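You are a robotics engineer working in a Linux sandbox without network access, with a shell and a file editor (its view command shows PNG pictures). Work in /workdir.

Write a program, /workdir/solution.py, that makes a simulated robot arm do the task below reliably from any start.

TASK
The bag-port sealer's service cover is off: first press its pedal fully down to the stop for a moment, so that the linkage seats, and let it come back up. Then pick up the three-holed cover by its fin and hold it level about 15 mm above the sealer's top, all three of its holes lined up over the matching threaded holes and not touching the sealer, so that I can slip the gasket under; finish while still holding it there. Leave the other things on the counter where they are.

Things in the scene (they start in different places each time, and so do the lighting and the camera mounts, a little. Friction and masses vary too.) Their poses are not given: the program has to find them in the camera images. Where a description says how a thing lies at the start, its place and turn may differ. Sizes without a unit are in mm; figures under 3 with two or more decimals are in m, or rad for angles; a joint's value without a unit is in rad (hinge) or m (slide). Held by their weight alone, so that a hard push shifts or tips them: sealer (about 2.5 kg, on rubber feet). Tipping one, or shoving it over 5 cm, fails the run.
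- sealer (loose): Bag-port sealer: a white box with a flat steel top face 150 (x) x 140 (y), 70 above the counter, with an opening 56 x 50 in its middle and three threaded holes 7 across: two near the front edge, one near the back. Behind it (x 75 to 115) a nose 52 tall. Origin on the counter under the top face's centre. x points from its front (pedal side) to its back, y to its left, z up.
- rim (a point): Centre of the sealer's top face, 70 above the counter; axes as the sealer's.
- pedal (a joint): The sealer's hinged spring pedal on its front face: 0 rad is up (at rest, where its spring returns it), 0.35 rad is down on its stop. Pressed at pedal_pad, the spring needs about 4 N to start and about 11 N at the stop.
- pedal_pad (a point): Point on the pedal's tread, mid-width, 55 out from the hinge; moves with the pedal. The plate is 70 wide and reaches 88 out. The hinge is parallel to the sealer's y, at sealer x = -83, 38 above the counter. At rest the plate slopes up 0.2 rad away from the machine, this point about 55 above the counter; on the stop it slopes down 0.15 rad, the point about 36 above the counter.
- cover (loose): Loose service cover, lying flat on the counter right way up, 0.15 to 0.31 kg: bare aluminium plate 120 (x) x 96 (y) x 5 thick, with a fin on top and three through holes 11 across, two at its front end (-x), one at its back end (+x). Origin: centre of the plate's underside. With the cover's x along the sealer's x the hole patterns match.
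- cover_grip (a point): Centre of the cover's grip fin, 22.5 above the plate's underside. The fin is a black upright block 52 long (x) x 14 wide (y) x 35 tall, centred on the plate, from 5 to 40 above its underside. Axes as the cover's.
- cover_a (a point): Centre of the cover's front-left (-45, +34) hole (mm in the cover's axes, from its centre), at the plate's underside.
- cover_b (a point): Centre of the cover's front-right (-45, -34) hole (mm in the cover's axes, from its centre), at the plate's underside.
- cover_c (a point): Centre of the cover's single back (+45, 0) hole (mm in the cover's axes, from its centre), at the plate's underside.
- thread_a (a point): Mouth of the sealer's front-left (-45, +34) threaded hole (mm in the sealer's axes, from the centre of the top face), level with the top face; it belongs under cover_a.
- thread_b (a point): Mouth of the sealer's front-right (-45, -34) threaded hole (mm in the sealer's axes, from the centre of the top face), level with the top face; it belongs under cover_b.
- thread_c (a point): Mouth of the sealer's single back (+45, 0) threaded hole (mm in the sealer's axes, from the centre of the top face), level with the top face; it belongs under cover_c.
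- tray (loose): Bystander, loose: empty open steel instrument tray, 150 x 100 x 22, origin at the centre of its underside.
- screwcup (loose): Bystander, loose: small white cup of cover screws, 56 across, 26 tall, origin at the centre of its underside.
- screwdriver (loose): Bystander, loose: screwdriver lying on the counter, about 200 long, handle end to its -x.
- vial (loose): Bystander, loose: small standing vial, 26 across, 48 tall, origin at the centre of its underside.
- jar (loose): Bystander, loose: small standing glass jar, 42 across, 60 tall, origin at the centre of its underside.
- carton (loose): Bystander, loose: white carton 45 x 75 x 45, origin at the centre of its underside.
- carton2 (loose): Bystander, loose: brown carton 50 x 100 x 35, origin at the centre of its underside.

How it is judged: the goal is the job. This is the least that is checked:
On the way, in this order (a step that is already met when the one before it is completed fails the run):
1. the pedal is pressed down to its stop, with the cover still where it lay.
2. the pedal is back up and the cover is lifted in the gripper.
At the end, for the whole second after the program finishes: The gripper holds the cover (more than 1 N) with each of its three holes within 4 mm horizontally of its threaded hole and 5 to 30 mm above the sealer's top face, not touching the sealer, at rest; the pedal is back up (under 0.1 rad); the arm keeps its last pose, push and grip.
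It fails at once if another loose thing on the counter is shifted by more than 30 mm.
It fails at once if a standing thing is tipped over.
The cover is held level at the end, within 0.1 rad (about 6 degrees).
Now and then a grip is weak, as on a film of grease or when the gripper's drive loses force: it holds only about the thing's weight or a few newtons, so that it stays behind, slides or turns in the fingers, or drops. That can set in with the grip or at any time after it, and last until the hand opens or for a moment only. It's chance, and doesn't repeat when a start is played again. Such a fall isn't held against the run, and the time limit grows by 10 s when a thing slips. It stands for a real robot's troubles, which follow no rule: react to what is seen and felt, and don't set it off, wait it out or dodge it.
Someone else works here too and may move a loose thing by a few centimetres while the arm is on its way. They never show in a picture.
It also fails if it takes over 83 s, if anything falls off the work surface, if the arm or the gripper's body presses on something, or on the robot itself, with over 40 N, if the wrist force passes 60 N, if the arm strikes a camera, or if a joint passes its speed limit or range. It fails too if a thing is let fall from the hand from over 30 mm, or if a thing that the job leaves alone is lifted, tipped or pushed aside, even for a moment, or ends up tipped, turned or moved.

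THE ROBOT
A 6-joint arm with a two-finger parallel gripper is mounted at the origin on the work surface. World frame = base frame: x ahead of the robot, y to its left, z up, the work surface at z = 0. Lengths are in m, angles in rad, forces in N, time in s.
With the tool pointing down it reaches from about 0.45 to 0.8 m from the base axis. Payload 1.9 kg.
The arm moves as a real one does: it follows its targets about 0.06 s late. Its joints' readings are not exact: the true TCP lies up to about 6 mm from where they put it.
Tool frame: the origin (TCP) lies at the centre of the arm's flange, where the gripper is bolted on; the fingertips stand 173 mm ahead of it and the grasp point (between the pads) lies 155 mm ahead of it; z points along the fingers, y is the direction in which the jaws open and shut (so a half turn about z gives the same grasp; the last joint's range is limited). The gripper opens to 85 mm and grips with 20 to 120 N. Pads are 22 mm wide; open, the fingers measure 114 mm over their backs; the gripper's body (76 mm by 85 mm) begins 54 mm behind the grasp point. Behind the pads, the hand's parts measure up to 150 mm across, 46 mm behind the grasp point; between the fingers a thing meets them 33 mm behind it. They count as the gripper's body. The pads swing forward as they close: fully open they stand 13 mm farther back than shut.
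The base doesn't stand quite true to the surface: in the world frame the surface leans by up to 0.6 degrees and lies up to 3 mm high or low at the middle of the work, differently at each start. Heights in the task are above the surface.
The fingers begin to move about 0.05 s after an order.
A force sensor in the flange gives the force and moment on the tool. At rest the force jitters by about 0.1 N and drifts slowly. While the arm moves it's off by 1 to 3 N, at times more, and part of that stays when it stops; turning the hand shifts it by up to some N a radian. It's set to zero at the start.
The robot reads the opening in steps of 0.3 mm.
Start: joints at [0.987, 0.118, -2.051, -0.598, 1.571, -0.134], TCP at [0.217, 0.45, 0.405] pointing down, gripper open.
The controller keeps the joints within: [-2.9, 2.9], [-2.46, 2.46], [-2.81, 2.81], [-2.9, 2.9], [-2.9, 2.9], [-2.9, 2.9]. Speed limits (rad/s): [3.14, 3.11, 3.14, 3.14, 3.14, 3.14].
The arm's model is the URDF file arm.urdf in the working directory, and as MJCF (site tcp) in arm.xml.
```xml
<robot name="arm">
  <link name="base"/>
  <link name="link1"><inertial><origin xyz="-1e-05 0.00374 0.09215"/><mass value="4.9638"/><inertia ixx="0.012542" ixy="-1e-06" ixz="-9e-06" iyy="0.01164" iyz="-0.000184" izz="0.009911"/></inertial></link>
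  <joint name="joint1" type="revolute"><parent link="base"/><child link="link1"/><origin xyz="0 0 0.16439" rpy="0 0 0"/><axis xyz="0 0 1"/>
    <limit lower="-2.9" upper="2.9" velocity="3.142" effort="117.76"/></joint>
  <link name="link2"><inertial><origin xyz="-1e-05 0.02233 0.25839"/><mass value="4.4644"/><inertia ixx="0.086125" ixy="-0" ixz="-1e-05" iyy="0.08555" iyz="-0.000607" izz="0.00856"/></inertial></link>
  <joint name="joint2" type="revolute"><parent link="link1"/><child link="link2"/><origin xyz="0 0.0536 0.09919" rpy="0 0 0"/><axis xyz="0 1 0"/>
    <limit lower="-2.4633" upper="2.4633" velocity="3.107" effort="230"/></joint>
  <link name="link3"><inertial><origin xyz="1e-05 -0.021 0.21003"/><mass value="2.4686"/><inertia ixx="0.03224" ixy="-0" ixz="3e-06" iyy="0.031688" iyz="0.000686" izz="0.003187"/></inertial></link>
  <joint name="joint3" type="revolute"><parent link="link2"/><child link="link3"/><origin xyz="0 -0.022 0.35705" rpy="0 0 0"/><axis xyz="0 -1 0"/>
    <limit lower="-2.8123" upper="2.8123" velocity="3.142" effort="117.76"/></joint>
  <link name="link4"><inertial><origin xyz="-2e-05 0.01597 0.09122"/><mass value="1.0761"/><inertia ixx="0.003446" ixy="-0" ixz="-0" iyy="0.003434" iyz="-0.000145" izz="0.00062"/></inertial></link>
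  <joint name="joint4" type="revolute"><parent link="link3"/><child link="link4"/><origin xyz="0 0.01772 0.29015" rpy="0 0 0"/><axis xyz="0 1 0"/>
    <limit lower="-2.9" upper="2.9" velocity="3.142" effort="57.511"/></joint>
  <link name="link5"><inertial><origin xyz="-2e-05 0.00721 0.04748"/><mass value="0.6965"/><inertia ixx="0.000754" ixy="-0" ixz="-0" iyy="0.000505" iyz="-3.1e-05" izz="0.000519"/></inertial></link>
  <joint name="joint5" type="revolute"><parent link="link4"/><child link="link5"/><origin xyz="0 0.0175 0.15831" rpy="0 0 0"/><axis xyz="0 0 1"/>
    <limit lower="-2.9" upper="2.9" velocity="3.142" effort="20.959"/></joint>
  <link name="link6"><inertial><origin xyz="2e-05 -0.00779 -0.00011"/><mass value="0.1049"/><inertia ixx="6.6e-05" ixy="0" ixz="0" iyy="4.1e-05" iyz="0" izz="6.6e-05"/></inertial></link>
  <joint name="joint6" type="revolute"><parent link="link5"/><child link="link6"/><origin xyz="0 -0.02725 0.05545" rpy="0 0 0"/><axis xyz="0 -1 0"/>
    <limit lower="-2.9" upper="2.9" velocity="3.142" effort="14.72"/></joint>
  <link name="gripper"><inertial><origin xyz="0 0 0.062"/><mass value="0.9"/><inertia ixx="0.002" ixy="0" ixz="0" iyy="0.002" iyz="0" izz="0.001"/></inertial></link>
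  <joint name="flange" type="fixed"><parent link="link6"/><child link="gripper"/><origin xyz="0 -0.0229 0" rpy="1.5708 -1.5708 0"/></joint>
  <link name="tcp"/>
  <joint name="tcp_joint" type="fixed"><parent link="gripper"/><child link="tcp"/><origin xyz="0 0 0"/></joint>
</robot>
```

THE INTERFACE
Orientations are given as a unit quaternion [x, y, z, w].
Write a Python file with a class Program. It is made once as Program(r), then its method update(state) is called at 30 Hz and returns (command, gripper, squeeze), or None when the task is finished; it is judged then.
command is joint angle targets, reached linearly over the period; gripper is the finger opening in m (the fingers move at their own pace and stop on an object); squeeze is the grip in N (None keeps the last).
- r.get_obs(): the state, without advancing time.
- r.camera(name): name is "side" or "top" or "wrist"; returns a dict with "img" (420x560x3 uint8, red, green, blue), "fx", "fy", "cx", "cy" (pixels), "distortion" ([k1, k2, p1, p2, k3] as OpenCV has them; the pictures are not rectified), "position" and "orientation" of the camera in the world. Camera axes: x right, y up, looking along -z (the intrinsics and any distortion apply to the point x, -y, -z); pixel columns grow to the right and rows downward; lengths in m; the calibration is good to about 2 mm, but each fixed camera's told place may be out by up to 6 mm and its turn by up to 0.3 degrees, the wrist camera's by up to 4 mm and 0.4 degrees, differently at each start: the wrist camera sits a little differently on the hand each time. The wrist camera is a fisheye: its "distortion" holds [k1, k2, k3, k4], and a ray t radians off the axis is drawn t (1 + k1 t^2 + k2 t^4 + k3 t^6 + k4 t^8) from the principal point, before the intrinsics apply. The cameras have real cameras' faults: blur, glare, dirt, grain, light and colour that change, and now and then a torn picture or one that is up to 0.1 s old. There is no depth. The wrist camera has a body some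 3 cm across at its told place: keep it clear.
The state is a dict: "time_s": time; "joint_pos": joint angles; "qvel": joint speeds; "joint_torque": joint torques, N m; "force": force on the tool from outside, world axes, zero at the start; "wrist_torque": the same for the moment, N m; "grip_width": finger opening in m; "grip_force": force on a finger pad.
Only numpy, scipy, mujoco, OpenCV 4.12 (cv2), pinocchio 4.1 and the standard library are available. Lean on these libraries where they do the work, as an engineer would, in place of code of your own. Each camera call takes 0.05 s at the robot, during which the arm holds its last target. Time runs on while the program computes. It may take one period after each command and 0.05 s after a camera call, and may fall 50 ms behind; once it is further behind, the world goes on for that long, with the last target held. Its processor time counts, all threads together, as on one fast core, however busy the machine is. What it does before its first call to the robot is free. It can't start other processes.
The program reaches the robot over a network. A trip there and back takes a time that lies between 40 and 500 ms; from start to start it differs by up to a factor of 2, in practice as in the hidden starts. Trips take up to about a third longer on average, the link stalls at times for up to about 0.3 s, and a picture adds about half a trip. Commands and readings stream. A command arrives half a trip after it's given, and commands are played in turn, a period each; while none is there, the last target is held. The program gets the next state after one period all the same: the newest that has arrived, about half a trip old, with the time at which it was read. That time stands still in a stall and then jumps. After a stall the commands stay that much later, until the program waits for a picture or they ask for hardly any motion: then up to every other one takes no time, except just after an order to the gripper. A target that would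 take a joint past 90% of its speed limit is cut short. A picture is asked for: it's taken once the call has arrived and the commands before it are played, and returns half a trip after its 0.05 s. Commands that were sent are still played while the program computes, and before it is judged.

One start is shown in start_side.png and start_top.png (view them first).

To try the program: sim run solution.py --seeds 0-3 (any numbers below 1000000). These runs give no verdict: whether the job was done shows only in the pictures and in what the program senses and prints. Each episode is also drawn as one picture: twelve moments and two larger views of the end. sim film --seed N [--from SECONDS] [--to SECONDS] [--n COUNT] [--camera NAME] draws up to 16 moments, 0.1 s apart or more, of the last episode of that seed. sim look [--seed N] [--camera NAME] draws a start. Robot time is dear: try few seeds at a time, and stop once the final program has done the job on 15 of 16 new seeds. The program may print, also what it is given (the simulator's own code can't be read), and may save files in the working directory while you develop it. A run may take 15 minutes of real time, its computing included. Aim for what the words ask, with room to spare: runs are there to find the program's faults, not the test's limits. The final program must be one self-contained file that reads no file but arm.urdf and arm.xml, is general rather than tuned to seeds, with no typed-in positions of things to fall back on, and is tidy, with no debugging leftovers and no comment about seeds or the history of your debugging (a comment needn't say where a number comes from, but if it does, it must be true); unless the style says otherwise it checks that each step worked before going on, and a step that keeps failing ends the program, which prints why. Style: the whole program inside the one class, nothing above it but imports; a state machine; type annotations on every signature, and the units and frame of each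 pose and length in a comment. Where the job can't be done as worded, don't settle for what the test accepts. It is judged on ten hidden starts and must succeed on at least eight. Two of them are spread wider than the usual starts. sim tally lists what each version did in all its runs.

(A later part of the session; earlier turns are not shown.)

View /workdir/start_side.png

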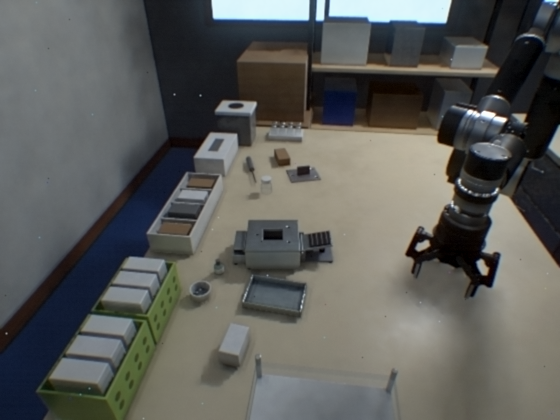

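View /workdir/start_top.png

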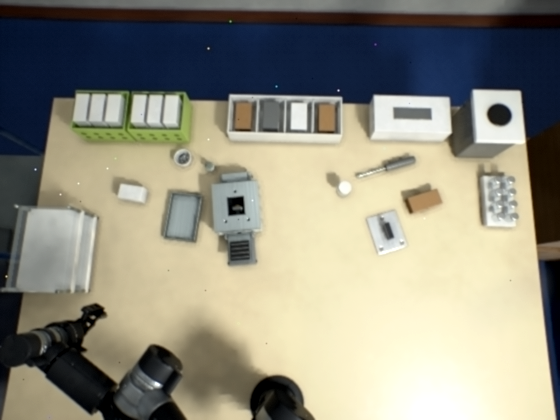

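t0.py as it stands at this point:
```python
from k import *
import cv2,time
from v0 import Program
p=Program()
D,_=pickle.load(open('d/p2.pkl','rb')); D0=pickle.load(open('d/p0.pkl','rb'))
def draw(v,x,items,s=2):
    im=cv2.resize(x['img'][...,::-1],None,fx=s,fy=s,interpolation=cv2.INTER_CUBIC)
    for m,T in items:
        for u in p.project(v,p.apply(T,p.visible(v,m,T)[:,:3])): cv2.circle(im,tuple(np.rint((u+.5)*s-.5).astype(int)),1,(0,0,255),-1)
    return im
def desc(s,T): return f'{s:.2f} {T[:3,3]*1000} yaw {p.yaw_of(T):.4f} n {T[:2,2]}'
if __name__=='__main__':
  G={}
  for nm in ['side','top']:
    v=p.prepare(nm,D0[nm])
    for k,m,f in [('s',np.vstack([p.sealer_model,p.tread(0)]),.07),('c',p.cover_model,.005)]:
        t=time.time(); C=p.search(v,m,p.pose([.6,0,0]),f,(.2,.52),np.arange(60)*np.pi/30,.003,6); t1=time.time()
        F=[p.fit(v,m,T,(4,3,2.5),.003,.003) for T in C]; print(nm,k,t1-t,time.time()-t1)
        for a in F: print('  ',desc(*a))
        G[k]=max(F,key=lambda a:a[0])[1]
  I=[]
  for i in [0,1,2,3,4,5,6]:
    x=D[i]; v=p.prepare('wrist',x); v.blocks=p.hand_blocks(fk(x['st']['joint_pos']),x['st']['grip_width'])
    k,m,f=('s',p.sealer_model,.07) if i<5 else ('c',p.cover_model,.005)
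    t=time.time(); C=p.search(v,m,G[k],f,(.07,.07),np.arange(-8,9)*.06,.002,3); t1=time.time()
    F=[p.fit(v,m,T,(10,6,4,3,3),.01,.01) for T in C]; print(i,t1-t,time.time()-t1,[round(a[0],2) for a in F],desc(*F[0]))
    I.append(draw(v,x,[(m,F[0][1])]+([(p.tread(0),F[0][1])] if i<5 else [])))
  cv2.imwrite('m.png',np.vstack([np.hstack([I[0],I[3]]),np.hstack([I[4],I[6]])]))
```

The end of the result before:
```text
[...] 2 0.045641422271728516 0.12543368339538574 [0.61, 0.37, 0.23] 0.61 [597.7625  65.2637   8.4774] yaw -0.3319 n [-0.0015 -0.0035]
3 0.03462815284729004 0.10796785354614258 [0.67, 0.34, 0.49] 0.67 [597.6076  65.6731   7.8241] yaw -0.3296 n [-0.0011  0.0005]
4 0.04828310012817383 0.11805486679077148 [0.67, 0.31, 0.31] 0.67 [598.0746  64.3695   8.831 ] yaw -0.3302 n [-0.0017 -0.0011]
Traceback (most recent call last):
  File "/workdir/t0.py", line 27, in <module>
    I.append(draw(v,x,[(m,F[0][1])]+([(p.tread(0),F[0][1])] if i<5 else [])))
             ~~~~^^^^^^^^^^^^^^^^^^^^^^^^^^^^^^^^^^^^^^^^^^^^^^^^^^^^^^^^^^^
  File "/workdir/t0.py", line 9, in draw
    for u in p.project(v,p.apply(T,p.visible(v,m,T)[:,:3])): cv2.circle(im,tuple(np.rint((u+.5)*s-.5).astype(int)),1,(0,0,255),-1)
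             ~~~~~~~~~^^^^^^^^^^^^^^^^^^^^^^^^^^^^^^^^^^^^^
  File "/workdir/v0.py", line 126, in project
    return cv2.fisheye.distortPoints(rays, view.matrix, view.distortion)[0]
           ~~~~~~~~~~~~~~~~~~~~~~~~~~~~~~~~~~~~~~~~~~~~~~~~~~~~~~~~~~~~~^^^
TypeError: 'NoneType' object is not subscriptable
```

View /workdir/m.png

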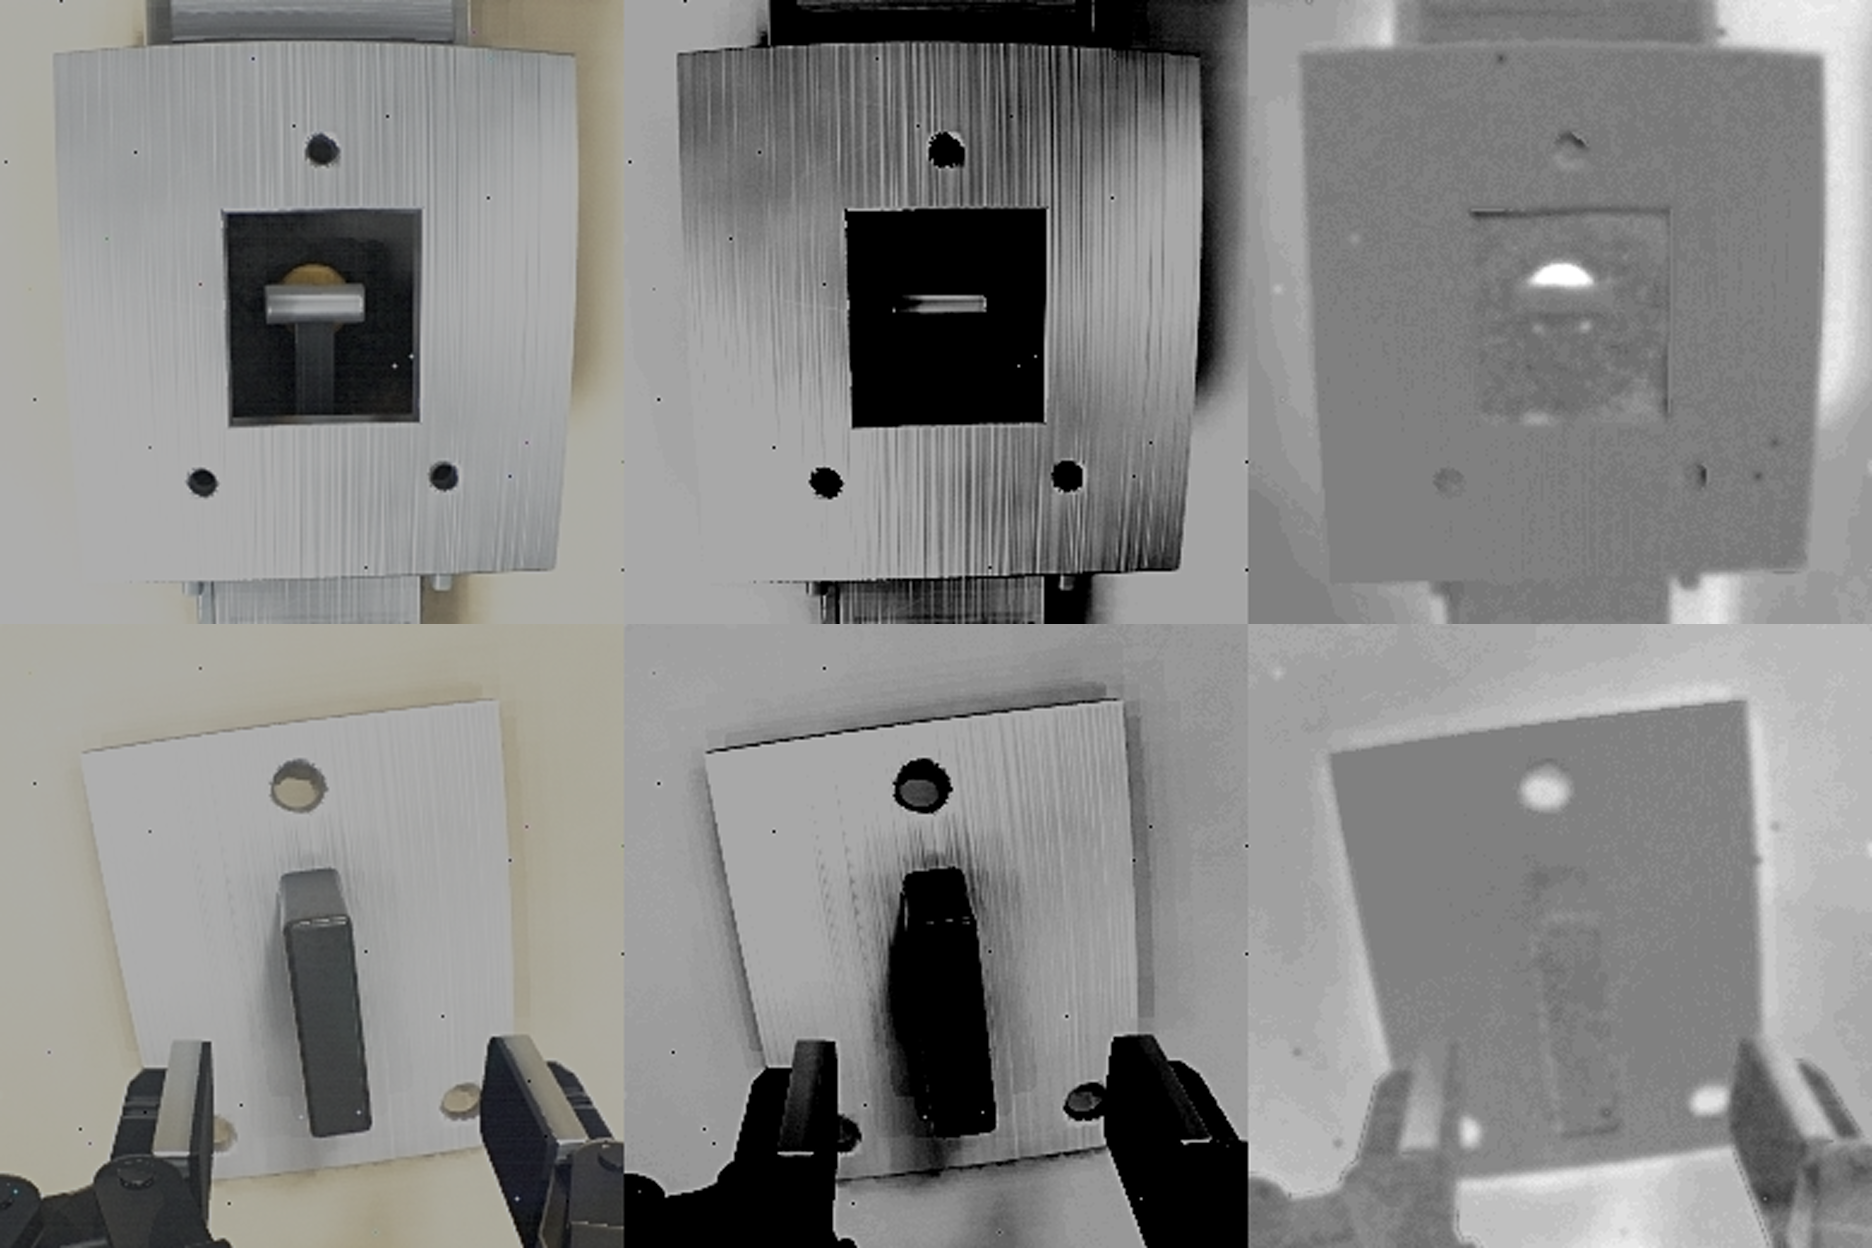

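```bash
cd /workdir; sed -i 's/^    for m,T in items:/    for m,T in [a for a in items if len(p.visible(v,*a))]:/' t0.py; python t0.py | tail -7
```

View /workdir/m.png

```text
0 0.027744770050048828 0.08297991752624512 [0.73, 0.31, 0.14] 0.73 [597.4999  65.3724   8.2009] yaw -0.3330 n [-0.0029 -0.0011]
1 0.026880741119384766 0.08812165260314941 [0.74, 0.31, 0.15] 0.74 [597.4453  65.3502   8.2198] yaw -0.3326 n [-0.0019  0.    ]
2 0.045017242431640625 0.11448216438293457 [0.61, 0.37, 0.23] 0.61 [597.7625  65.2637   8.4774] yaw -0.3319 n [-0.0015 -0.0035]
3 0.03031611442565918 0.1154477596282959 [0.67, 0.34, 0.49] 0.67 [597.6076  65.6731   7.8241] yaw -0.3296 n [-0.0011  0.0005]
4 0.025415420532226562 0.07708072662353516 [0.67, 0.31, 0.31] 0.67 [598.0746  64.3695   8.831 ] yaw -0.3302 n [-0.0017 -0.0011]
5 0.028309345245361328 0.08339834213256836 [0.87, 0.34, 0.22] 0.87 [ 527.0763 -378.8125    6.1617] yaw 2.2607 n [0.002  0.0009]
6 0.026627779006958008 0.08229517936706543 [0.83, 0.33, 0.18] 0.83 [ 527.7574 -377.9865    5.8689] yaw 2.2649 n [-0.0001 -0.0013]
```

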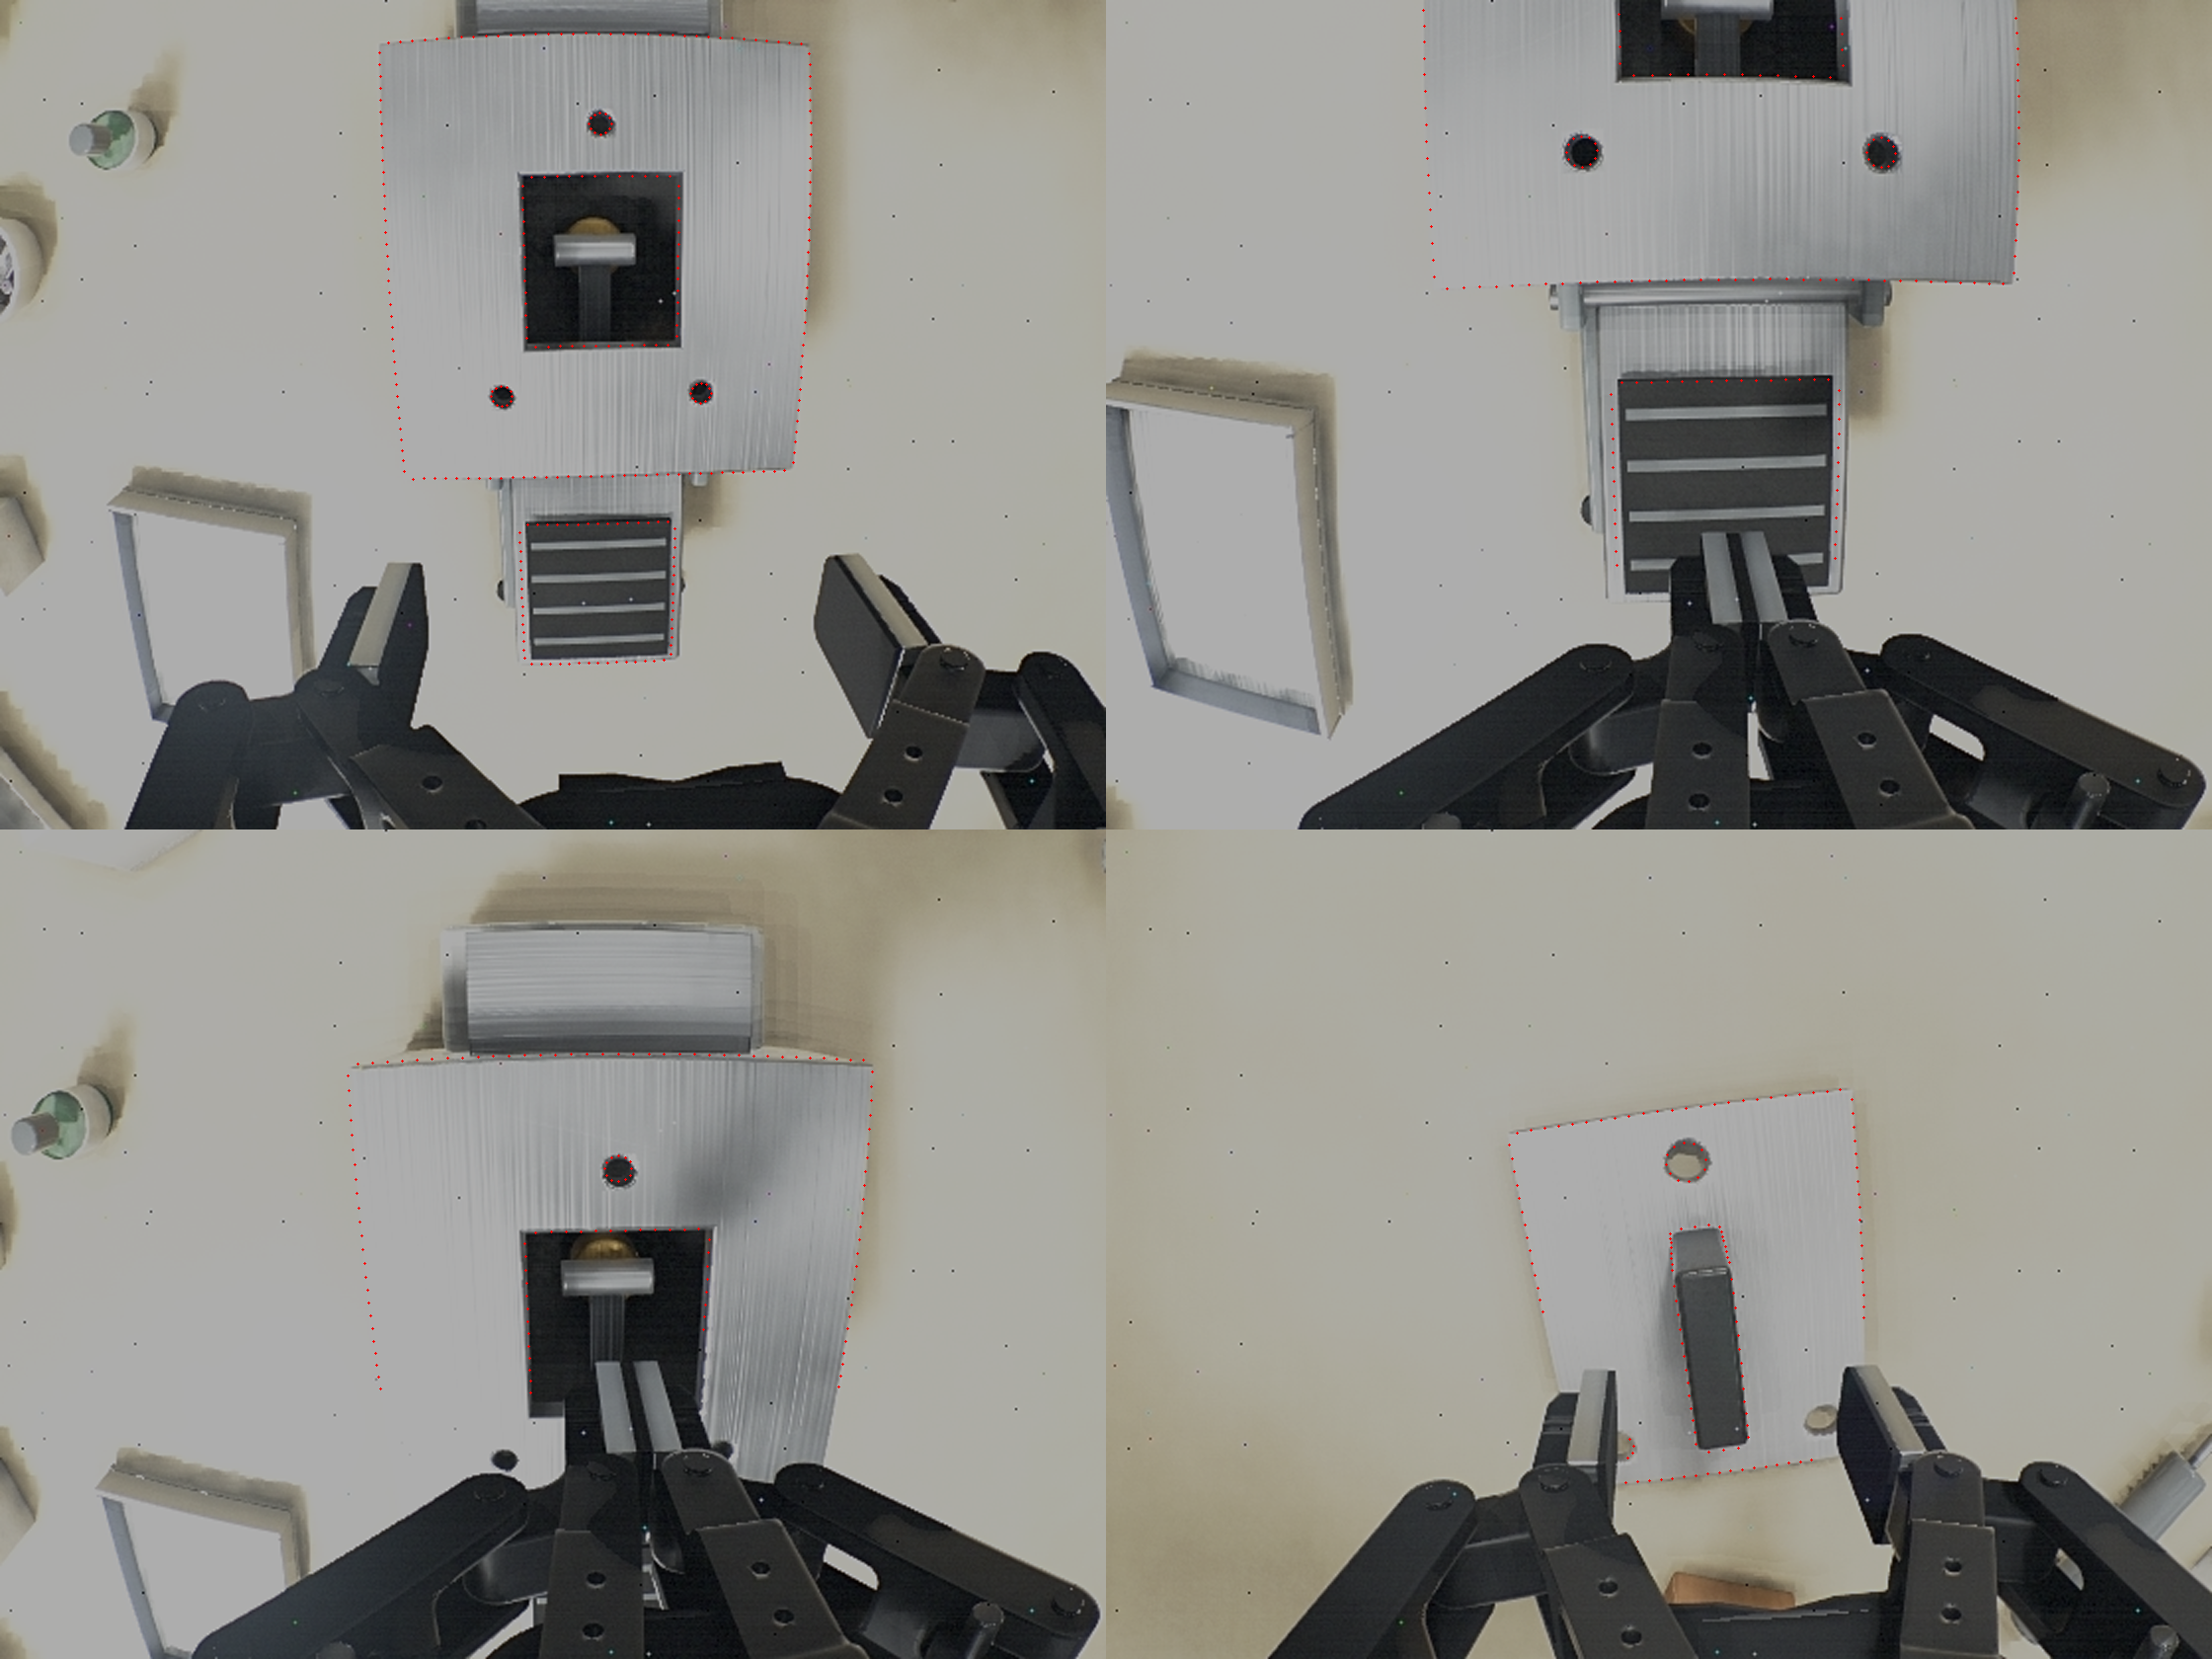

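```bash
cd /workdir; cat > t1.py <<'E'
from t0 import *
S=p.pose([.5975,.0654,.008],-.333); C=p.pose([.5272,-.3785,.006],2.262)
for i in range(7):
    x=D[i]; v=p.prepare('wrist',x); v.blocks=p.hand_blocks(fk(x['st']['joint_pos']),x['st']['grip_width'])
    m=p.sealer_model if i<5 else p.cover_model
    s,T=p.fit(v,m,S if i<5 else C,(6,4,4,3),.01,.01)
    gs=dict(out=p.rectangle((-.075,.075),.07,.07,False,1),op=p.rectangle((-.028,.028),.025,.07,True,1),h=p.hole_rims(.0035,.07,True,1.5),tr=p.tread(0)) if i<5 else dict(out=p.rectangle((-.06,.06),.048,.005,False,1),h=p.hole_rims(.0055,.005,False,1.5),fin=p.block(p.FIN,.7))
    for k,g in gs.items():
        r=p.visible(v,g,T)
        if not len(r): continue
        _,_,o,c=p.edges(v,r,T,6); mm=np.linalg.norm(p.apply(T,r[:,:3])-v.pose[:3,3],axis=1)/.367; n=r[:,6:9]+r[:,9:12]
        print(i,k,'all %.2f'%np.median(o*mm),[ '%.2f(%.1f)'%(np.median((o*mm)[q]),c[q].mean()) if q.any() else '-' for q in (n[:,0]>.8,n[:,0]<-.8,n[:,1]>.8,n[:,1]<-.8)])
E
python t1.py
```

```text
0 out all -0.02 ['-0.17(1.0)', '-0.30(0.9)', '0.10(0.7)', '0.08(1.0)']
0 op all 1.02 ['1.07(1.0)', '1.01(1.0)', '0.64(1.0)', '1.24(1.0)']
0 h all 0.42 ['0.45(1.0)', '0.36(1.0)', '0.35(1.0)', '0.47(1.0)']
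0 tr all -1.93 ['3.39(1.0)', '-2.32(1.0)', '-2.47(1.0)', '-1.28(1.0)']
1 out all 0.01 ['-0.17(1.0)', '-0.39(0.9)', '0.11(0.8)', '0.07(1.0)']
1 op all 1.03 ['0.98(1.0)', '1.09(1.0)', '0.52(1.0)', '1.28(1.0)']
1 h all 0.44 ['0.50(1.0)', '0.36(1.0)', '0.32(1.0)', '0.54(1.0)']
1 tr all -2.01 ['3.52(1.0)', '-2.34(1.0)', '-2.40(1.0)', '-1.32(1.0)']
2 out all -0.04 ['-', '0.06(0.8)', '-0.04(0.6)', '-0.06(1.0)']
2 op all 0.92 ['0.77(1.0)', '1.33(1.0)', '0.04(1.0)', '1.34(1.0)']
2 h all 0.46 ['0.13(1.0)', '0.71(1.0)', '0.46(1.0)', '0.46(1.0)']
2 tr all 1.25 ['1.25(1.0)', '-', '-', '-']
3 out all -0.00 ['-', '-0.09(0.9)', '0.13(0.6)', '0.05(1.0)']
3 op all 0.63 ['-', '0.65(1.0)', '0.02(1.0)', '0.16(1.0)']
3 h all 0.49 ['0.50(1.0)', '0.49(1.0)', '0.44(1.0)', '0.52(1.0)']
3 tr all -1.63 ['1.11(1.0)', '-', '-1.85(1.0)', '-1.64(1.0)']
4 out all 0.02 ['0.13(1.0)', '-', '-0.42(0.4)', '0.06(1.0)']
4 op all 0.13 ['-0.05(1.0)', '-', '0.31(1.0)', '1.35(1.0)']
4 h all 0.32 ['-0.14(1.0)', '1.44(1.0)', '0.11(1.0)', '0.99(1.0)']
5 out all 0.04 ['-0.06(1.0)', '-0.00(1.0)', '0.09(1.0)', '0.04(1.0)']
5 h all 0.56 ['0.57(1.0)', '0.37(1.0)', '0.52(1.0)', '0.67(1.0)']
5 fin all -0.43 ['-1.35(1.0)', '-0.69(1.0)', '-0.42(1.0)', '-0.13(1.0)']
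6 out all 0.03 ['0.05(1.0)', '0.03(1.0)', '0.07(1.0)', '0.02(1.0)']
6 h all 0.57 ['0.69(1.0)', '0.53(1.0)', '0.55(1.0)', '0.80(1.0)']
6 fin all -0.39 ['-0.61(1.0)', '-0.75(1.0)', '-0.39(1.0)', '-0.16(1.0)']
```

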